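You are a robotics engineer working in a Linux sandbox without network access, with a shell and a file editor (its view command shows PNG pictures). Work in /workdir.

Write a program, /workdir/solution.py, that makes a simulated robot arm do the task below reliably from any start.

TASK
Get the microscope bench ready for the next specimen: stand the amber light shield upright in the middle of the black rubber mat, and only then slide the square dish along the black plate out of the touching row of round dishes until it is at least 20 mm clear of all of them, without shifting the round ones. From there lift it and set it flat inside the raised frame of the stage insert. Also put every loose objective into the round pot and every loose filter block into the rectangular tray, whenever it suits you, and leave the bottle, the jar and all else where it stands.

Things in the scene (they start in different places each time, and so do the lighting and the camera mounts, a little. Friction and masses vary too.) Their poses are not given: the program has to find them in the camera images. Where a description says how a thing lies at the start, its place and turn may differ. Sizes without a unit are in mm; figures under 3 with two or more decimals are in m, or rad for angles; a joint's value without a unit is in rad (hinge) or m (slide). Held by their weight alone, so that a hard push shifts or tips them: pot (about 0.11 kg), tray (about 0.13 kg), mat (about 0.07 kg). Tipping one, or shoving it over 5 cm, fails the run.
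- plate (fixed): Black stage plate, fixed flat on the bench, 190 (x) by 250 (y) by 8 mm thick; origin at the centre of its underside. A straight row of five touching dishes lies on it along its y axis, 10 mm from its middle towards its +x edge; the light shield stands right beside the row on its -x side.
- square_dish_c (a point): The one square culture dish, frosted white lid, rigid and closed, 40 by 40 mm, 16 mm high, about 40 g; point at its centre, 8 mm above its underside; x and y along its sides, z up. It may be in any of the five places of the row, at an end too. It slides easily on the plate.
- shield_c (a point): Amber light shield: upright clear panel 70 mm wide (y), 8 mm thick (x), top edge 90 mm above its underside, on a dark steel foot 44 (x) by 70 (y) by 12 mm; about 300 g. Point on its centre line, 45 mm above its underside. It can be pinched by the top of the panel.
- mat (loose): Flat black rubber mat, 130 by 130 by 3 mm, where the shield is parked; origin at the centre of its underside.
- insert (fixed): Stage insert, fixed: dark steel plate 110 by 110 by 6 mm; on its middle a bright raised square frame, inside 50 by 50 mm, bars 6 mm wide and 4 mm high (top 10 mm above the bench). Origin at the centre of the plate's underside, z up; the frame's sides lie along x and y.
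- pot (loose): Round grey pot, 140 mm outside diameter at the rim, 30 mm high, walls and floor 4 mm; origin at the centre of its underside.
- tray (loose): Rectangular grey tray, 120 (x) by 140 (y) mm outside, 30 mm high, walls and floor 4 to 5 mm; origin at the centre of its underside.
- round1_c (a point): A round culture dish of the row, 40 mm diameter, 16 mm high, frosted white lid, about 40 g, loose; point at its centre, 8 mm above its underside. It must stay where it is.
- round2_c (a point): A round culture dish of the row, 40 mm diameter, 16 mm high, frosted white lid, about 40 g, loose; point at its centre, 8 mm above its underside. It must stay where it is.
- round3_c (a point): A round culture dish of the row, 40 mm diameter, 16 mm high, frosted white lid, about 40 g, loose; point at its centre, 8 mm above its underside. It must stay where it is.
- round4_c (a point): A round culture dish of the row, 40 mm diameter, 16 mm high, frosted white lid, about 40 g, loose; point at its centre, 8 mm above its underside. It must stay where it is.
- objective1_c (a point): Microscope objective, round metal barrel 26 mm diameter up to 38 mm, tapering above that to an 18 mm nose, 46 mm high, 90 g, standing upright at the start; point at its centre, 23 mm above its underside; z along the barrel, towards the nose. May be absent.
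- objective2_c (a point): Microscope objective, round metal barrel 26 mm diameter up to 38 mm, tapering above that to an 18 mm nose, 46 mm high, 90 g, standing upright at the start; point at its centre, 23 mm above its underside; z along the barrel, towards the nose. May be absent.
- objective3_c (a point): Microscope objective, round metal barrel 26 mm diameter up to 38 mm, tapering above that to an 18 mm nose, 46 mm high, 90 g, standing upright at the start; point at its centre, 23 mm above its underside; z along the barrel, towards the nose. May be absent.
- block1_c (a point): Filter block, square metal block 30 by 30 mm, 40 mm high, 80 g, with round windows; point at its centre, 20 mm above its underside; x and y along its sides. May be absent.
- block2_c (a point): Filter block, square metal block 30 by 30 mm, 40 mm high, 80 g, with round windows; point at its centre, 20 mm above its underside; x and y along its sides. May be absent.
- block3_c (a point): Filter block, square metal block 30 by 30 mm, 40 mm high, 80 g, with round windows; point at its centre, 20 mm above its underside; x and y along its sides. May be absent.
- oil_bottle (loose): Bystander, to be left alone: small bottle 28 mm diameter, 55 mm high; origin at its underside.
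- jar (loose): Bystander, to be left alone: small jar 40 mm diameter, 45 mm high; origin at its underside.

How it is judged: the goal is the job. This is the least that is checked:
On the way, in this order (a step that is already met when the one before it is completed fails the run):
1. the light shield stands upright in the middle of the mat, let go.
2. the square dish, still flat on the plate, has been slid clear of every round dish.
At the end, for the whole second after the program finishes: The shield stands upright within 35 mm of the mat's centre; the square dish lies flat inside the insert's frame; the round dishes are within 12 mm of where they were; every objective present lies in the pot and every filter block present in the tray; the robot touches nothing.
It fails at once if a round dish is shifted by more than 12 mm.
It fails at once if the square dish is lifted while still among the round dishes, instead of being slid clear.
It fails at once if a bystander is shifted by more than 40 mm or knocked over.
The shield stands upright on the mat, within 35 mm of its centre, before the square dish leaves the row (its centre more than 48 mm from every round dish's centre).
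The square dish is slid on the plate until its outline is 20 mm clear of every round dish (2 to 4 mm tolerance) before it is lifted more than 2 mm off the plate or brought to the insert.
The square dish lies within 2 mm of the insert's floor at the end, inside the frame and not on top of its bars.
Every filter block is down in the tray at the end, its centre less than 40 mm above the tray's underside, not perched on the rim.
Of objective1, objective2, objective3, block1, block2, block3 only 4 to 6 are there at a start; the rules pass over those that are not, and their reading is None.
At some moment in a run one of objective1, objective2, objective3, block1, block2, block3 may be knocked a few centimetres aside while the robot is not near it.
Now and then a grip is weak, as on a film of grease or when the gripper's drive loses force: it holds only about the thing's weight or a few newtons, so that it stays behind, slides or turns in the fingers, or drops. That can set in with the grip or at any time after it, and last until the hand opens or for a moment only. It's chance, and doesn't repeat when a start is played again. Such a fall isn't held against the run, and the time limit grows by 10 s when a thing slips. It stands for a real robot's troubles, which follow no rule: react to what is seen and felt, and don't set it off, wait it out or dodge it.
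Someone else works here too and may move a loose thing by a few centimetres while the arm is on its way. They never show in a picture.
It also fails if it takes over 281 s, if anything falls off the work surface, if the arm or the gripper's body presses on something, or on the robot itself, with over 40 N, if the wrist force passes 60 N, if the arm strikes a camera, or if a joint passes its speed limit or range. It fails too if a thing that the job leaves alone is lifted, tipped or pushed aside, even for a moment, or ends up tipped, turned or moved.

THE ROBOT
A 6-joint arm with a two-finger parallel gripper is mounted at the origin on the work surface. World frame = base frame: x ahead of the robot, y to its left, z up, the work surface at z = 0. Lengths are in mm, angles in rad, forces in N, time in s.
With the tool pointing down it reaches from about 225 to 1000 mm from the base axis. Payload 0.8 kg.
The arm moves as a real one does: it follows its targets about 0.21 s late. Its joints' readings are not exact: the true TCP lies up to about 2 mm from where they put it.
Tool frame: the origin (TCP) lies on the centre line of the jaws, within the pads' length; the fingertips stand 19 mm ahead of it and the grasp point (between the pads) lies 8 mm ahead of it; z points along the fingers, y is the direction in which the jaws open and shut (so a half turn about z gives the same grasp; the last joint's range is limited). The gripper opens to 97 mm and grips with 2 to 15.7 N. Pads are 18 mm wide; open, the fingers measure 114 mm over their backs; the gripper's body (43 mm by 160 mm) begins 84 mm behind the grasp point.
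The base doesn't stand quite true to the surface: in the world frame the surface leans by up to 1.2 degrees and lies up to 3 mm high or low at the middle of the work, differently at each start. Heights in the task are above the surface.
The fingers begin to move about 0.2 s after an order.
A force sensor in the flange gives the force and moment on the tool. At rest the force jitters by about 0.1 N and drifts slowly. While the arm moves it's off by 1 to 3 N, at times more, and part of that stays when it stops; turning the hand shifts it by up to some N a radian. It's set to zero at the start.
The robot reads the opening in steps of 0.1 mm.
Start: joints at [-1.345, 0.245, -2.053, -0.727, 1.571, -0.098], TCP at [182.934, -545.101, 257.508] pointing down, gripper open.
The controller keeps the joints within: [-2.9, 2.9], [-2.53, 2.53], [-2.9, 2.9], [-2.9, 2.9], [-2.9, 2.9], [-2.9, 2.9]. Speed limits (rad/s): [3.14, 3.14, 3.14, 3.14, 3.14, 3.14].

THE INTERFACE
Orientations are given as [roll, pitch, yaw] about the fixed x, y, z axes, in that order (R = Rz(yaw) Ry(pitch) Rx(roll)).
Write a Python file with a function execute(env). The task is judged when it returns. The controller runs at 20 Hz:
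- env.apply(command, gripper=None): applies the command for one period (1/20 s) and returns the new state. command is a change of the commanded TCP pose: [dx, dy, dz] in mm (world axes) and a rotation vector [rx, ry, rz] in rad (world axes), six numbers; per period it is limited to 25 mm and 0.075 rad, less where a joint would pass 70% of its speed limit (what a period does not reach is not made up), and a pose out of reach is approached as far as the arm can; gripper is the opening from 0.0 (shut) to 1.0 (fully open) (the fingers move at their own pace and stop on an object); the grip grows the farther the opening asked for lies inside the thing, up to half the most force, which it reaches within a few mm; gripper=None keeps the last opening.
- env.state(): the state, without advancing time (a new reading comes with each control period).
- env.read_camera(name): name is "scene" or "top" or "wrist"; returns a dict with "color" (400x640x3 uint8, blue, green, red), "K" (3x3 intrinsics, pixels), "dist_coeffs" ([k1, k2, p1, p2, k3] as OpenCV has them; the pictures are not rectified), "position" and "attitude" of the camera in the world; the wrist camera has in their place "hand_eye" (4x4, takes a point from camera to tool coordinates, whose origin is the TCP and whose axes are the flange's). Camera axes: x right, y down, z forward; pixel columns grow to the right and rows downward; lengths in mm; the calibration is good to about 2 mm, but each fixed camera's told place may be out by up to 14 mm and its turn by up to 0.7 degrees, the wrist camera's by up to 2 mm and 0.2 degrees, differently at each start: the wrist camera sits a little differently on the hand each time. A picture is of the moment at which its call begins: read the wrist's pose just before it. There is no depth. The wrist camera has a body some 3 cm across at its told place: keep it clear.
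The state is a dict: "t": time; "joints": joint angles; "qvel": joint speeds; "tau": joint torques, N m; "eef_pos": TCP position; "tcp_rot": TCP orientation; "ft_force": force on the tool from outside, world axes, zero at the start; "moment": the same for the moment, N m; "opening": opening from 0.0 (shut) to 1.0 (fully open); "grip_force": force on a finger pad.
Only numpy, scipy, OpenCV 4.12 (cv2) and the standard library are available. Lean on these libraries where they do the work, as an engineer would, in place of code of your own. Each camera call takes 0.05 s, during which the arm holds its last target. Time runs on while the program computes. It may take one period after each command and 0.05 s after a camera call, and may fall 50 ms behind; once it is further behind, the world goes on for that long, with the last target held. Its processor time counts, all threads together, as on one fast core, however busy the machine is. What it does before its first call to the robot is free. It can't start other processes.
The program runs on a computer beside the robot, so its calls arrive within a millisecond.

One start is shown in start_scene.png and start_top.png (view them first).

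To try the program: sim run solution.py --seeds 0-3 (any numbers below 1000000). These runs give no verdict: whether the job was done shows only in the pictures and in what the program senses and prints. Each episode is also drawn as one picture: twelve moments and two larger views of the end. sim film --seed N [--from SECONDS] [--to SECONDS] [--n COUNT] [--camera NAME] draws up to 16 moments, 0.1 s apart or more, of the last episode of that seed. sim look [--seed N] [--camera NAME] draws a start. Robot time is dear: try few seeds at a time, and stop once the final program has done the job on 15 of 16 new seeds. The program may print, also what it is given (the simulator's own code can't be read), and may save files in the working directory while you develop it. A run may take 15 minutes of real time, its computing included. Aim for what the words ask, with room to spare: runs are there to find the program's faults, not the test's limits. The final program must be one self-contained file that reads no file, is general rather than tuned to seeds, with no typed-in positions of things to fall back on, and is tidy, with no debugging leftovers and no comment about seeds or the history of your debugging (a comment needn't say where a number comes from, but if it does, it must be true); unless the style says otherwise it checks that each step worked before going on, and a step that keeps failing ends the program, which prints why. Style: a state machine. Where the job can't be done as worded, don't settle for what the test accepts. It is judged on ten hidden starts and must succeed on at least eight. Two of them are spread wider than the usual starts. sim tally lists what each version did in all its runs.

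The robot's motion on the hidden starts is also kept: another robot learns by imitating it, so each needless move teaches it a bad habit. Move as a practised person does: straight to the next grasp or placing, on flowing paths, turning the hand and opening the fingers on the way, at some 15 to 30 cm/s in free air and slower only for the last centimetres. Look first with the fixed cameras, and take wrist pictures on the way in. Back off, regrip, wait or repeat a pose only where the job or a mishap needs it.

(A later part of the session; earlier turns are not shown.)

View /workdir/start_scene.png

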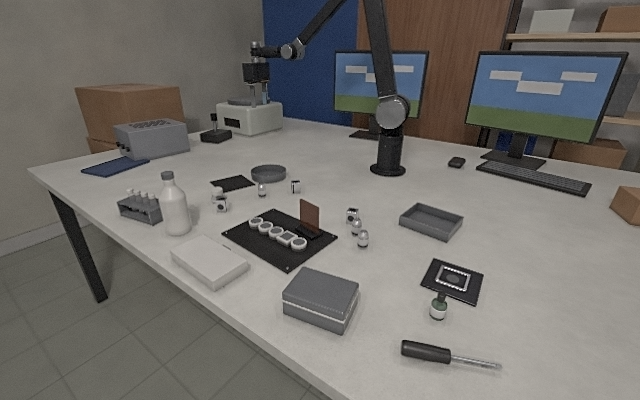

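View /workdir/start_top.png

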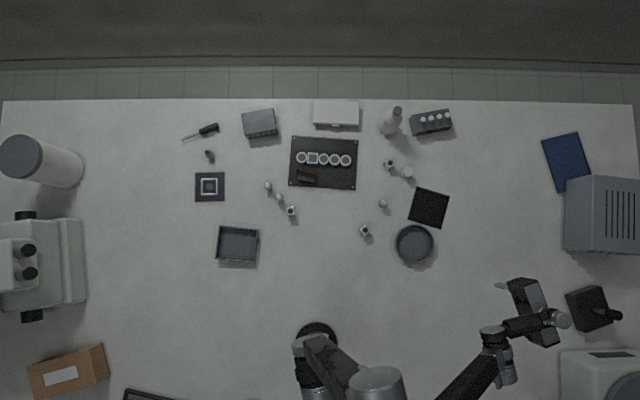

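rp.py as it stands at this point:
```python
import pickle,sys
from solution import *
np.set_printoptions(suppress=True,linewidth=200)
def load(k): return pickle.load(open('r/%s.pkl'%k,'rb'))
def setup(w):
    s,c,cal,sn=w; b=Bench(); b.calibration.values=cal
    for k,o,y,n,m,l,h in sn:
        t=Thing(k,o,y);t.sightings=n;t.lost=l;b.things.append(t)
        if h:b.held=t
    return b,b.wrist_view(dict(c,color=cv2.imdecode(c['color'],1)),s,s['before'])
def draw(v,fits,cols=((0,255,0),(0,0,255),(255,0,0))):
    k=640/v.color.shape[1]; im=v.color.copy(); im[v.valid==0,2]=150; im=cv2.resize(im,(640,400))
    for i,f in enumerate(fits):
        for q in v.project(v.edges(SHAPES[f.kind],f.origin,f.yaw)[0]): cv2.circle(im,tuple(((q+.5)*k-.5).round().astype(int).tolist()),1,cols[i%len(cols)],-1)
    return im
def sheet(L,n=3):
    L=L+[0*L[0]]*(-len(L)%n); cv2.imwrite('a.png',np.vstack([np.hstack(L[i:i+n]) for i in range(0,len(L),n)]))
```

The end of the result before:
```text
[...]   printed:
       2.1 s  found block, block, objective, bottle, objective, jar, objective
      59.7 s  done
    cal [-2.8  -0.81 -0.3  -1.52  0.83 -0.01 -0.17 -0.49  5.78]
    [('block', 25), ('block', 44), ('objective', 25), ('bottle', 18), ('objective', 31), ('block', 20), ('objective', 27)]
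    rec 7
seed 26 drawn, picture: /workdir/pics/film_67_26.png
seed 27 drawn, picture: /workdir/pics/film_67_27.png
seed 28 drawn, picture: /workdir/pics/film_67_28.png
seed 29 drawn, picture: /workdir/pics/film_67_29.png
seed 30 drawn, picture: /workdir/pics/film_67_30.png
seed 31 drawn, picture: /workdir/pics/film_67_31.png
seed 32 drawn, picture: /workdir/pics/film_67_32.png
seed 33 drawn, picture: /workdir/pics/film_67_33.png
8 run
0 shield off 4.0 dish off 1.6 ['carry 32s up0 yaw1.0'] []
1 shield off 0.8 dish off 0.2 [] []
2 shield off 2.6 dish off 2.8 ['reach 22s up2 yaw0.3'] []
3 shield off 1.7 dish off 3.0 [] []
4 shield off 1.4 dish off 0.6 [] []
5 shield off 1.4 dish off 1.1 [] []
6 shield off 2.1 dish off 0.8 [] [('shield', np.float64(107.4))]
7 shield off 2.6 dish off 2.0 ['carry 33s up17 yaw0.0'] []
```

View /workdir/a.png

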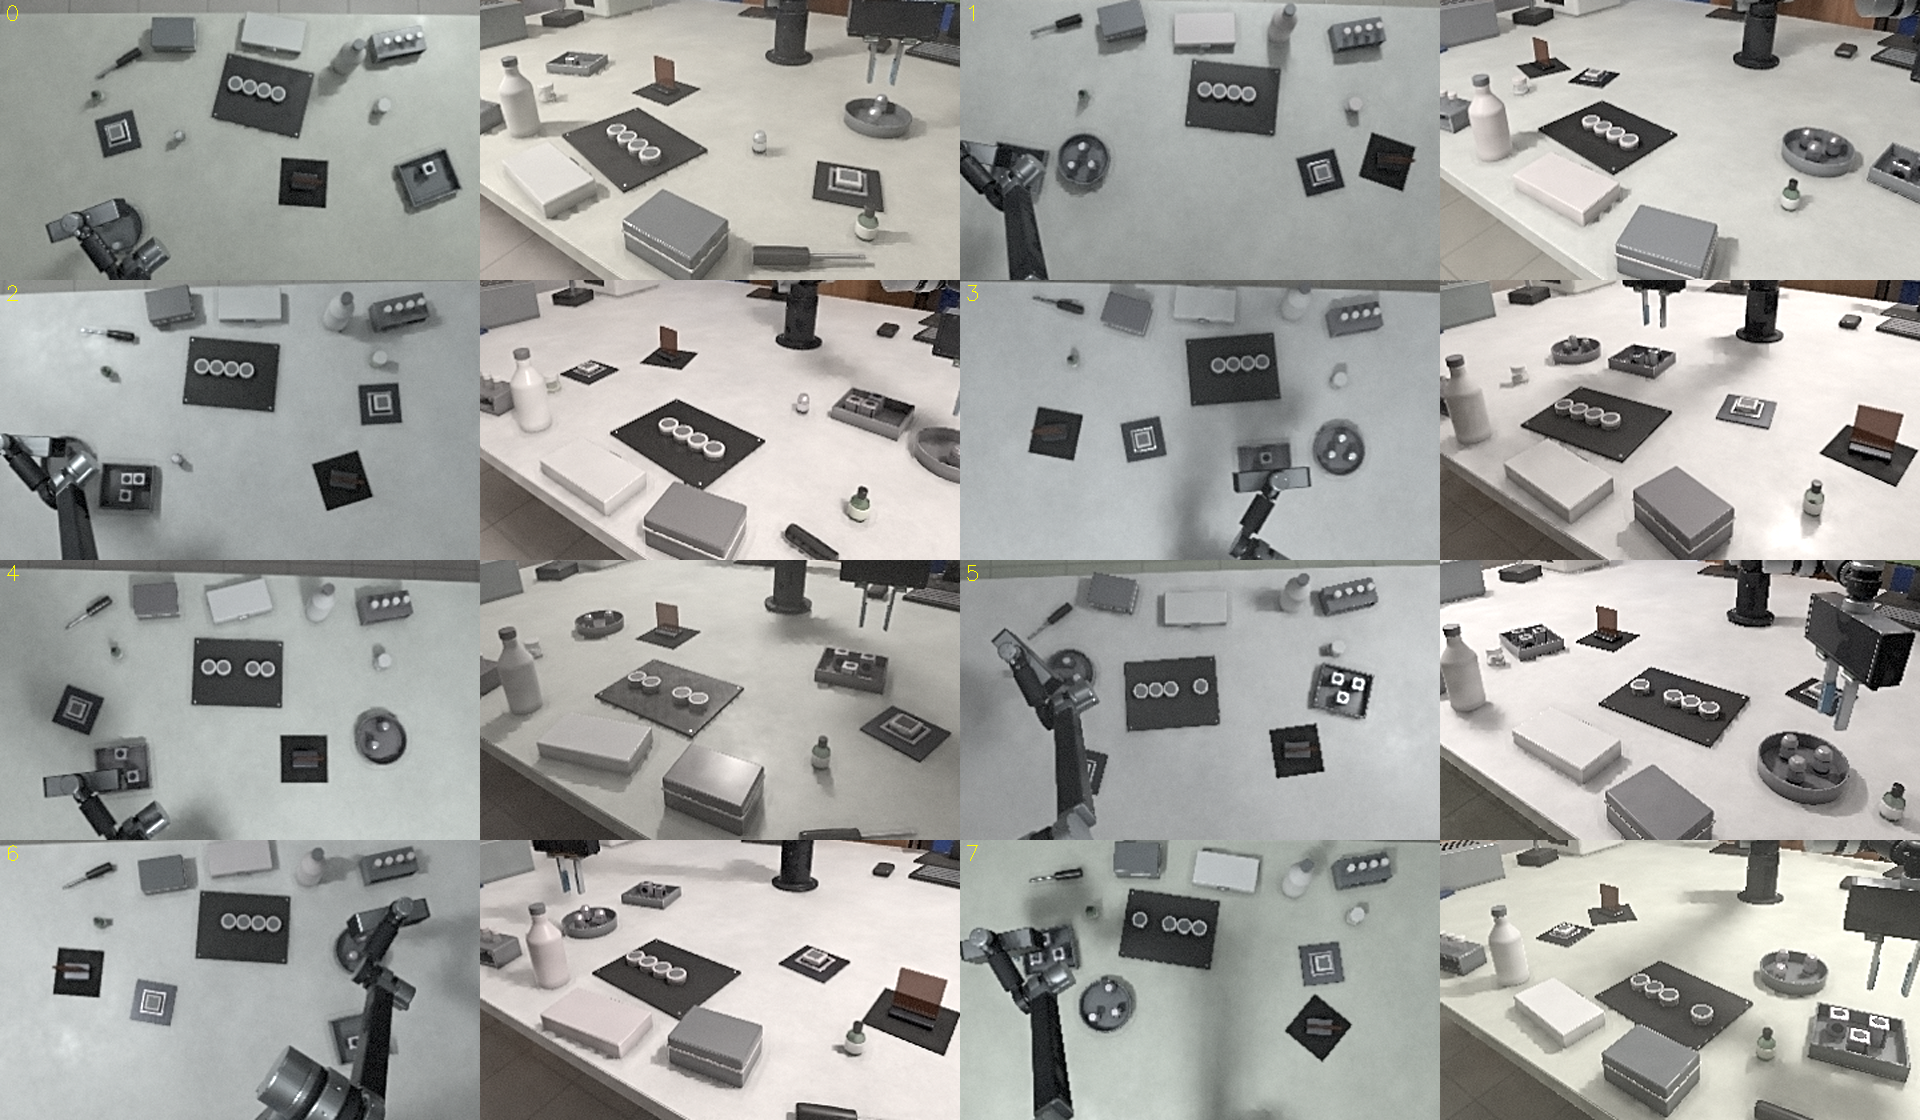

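```bash
cd /workdir; python3 - <<'E'
from rp import *
L=[]
for k in (0,2):
  r=load(k);W=r['w']
  end=[t[1] for t in r['end']]
  for i in range(1,len(W)):
    if len(W[i][3])<len(W[i-1][3]):
        gone=[t for t in W[i-1][3] if t[0]=='objective' and t[3]==0]
        print(k,'removed',W[i][0]['t'],[(t[1].round(),t[4]) for t in gone]); P=[t[1] for t in gone if t[4]>0][0]
  for w in W:
    b,v=setup(w);t=Thing('objective',P,0);sh=v.share(t.shape,P,0)
    if sh>.6:
        F=b.fits_in_place(v,t,False);f2=polish([v],best_fit([v],'objective',P,[0],disc(30,1.5),False),1.5)
        print(round(w[0]['t'],1),round(sh,2),[round(f.score,2) for f in F],F[0].origin.round(),round(f2.score,2),f2.origin.round(),[x[4] for x in w[3] if apart(x[1],P)<10])
        im=cv2.resize(v.color,(640,400));c=v.project(P+23*UP)*640/v.color.shape[1]
        L.append(np.hstack([cv2.resize(cv2.getRectSubPix(x,(100,100),tuple(c)),(240,240),interpolation=cv2.INTER_CUBIC) for x in (im,draw(v,[F[0]]))]))
sheet(L[:24],4)
r=load(7)
F=np.array([x[0]['ft_force'][2] for x in r['st']]);i=F.argmax();t=r['st'][i][0]['t'];print([e for e in r['ev'] if abs(e[0]-t)<2])
for x in r['st'][i-12:i+4]: print(round(x[0]['t'],2),x[1].round(1),x[0]['eef_pos'].round(1),x[0]['ft_force'].round(0),x[4])
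E
```

View /workdir/a.png

```text
0 removed 13.8 [(array([541., 178.,   0.]), 1)]
13.4 1.0 [0.31, 0.23, 0.09, 0.17] [542. 177.   0.] 0.31 [542. 177.   0.] [0]
13.6 1.0 [0.28, 0.21, 0.11, 0.17] [542. 176.   0.] 0.28 [542. 176.   0.] [1]
13.8 0.69 [0.39, 0.24, 0.13, 0.38] [542. 177.   0.] 0.4 [543. 177.   0.] []
16.1 1.0 [0.42, 0.22, 0.12, 0.16] [542. 177.   0.] 0.42 [542. 177.   0.] []
16.3 1.0 [0.46, 0.21, 0.14, 0.16] [542. 177.   0.] 0.46 [542. 177.   0.] []
16.6 1.0 [0.49, 0.23, 0.15, 0.19] [542. 178.   0.] 0.49 [542. 177.   0.] []
18.7 1.0 [0.43, 0.27, 0.13, 0.23] [542. 177.   0.] 0.44 [542. 177.   0.] []
19.3 1.0 [0.33, 0.16, 0.11, 0.21] [542. 177.   0.] 0.34 [542. 177.   0.] []
22.9 1.0 [0.47, 0.2, 0.13, 0.26] [542. 178.   0.] 0.47 [542. 178.   0.] []
23.4 1.0 [0.48, 0.18, 0.11, 0.28] [542. 178.   0.] 0.48 [542. 178.   0.] []
23.8 1.0 [0.47, 0.2, 0.13, 0.3] [541. 177.   0.] 0.47 [542. 177.   0.] []
24.1 0.85 [0.52, 0.21, 0.19, 0.28] [541. 176.   0.] 0.52 [540. 176.   0.] []
34.4 0.94 [0.54, 0.22, 0.15, 0.24] [541. 178.   0.] 0.54 [541. 177.   0.] []
2 removed 21.2333 [(array([425., 185.,   0.]), 1)]
20.5 1.0 [0.28, 0.25, 0.13, 0.24] [416. 187.   0.] 0.28 [416. 187.   0.] [0]
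20.8 1.0 [0.33, 0.27, 0.1, 0.27] [417. 186.   0.] 0.33 [417. 186.   0.] [1]
21.2 1.0 [0.49, 0.22, 0.12, 0.21] [417. 185.   0.] 0.49 [417. 185.   0.] []
22.1 1.0 [0.54, 0.23, 0.12, 0.2] [417. 185.   0.] 0.54 [417. 185.   0.] []
22.5 1.0 [0.51, 0.25, 0.12, 0.22] [417. 185.   0.] 0.51 [417. 185.   0.] []
22.9 1.0 [0.38, 0.25, 0.09, 0.27] [418. 185.   0.] 0.38 [418. 185.   0.] []
23.1 1.0 [0.33, 0.13, 0.12, 0.2] [419. 185.   0.] 0.33 [419. 185.   0.] []
26.0 1.0 [0.25, 0.2, 0.09, 0.18] [417. 185.   0.] 0.25 [417. 185.   0.] []
26.3 1.0 [0.35, 0.19, 0.08, 0.24] [418. 185.   0.] 0.36 [418. 185.   0.] []
26.5 1.0 [0.51, 0.25, 0.16, 0.19] [417. 186.   0.] 0.52 [417. 185.   0.] []
26.9 1.0 [0.53, 0.24, 0.16, 0.27] [417. 186.   0.] 0.53 [417. 185.   0.] []
27.2 1.0 [0.55, 0.24, 0.12, 0.27] [417. 186.   0.] 0.55 [417. 186.   0.] []
28.1 0.74 [0.49, 0.28, 0.16, 0.28] [417. 185.   0.] 0.49 [417. 185.   0.] []
28.7 1.0 [0.33, 0.24, 0.13, 0.21] [417. 185.   0.] 0.33 [417. 185.   0.] []
29.3 1.0 [0.31, 0.25, 0.1, 0.21] [416. 188.   0.] 0.3 [416. 188.   0.] []
29.6 1.0 [0.33, 0.21, 0.16, 0.26] [417. 184.   0.] 0.33 [417. 184.   0.] []
29.9 1.0 [0.42, 0.25, 0.13, 0.29] [417. 186.   0.] 0.42 [417. 186.   0.] []
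33.0 1.0 [0.37, 0.22, 0.13, 0.21] [417. 184.   0.] 0.37 [417. 184.   0.] []
33.4 1.0 [0.28, 0.2, 0.1, 0.19] [416. 187.   0.] 0.28 [416. 187.   0.] []
33.6 1.0 [0.37, 0.27, 0.1, 0.25] [418. 186.   0.] 0.22 [402. 165.   0.] []
34.0 1.0 [0.32, 0.18, 0.11, 0.25] [418. 183.   0.] 0.32 [418. 183.   0.] []
34.4 1.0 [0.52, 0.21, 0.17, 0.26] [418. 184.   0.] 0.52 [418. 184.   0.] []
35.5 0.69 [0.57, 0.21, 0.1, 0.27] [418. 184.   0.] 0.57 [418. 184.   0.] []
36.1 1.0 [0.32, 0.23, 0.13, 0.27] [418. 185.   0.] 0.32 [418. 185.   0.] []
36.7 1.0 [0.3, 0.21, 0.13, 0.21] [416. 187.   0.] 0.31 [417. 187.   0.] []
37.2 1.0 [0.4, 0.21, 0.14, 0.28] [416. 186.   0.] 0.4 [416. 186.   0.] []
41.8 1.0 [0.3, 0.21, 0.14, 0.18] [416. 186.   0.] 0.3 [417. 186.   0.] []
42.1 1.0 [0.38, 0.18, 0.1, 0.2] [416. 186.   0.] 0.38 [416. 186.   0.] []
42.3 1.0 [0.45, 0.23, 0.1, 0.22] [417. 185.   0.] 0.45 [417. 185.   0.] []
[(35.6333, 'release', 'objective', array([473.5, 247.7,  30.5,   0.2]), 25.8), (35.9333, 'check', 'objective', array([473.2, 248.8,  30.8,   0.2]), 33.2), (35.9833, 'choose', 'objective', array([472.8, 248.7,  30.9,   0.2]), 34.8), (35.9833, 'reach', 'objective', array([472.8, 248.7,  30.9,   0.2]), 34.8)]
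35.03 [468.5 246.5  63.3   0.2] [472.4 248.6 107. ] [-1. -2.  0.] True
35.08 [468.5 246.6  56.8   0.2] [473.4 248.6 102.3] [-1. -2. -1.] True
35.13 [468.5 246.6  50.3   0.2] [474.  248.6  96.6] [-1. -2. -0.] True
35.18 [468.5 246.6  44.4   0.2] [473.8 248.3  90.1] [-1. -2. -1.] True
35.23 [468.5 246.6  36.9   0.2] [473.5 248.   83.6] [-0. -2. -1.] True
35.33 [470.2 248.   31.    0.2] [473.2 247.8  70.8] [-0. -1. -1.] True
35.38 [470.3 248.1  28.    0.2] [472.9 247.6  65.2] [-0. -2.  0.] True
35.43 [470.3 248.1  25.5   0.2] [472.7 247.6  60.1] [-0. -2. -0.] True
35.48 [470.3 248.1  23.2   0.2] [472.6 247.5  55.4] [-0. -2. -2.] True
35.53 [470.3 248.1  21.    0.2] [472.4 247.5  51.3] [ 0. -2. -1.] True
35.58 [470.3 248.1  19.2   0.2] [472.3 247.5  47.8] [-4. -3.  4.] True
35.63 [470.3 248.1  18.3   0.2] [474.2 247.9  47. ] [-6. -6. 27.] True
35.68 [470.3 248.1  31.5   0.2] [475.6 247.8  46.5] [-5. -6. 33.] False
35.73 [470.3 248.1  31.5   0.2] [476.3 247.6  46.2] [-2. -7. 32.] False
35.78 [470.3 248.1  31.5   0.2] [476.2 247.6  46.2] [-2. -7. 31.] False
35.83 [470.3 248.1  31.5   0.2] [475.5 247.7  46.5] [-3. -4. 27.] False
```

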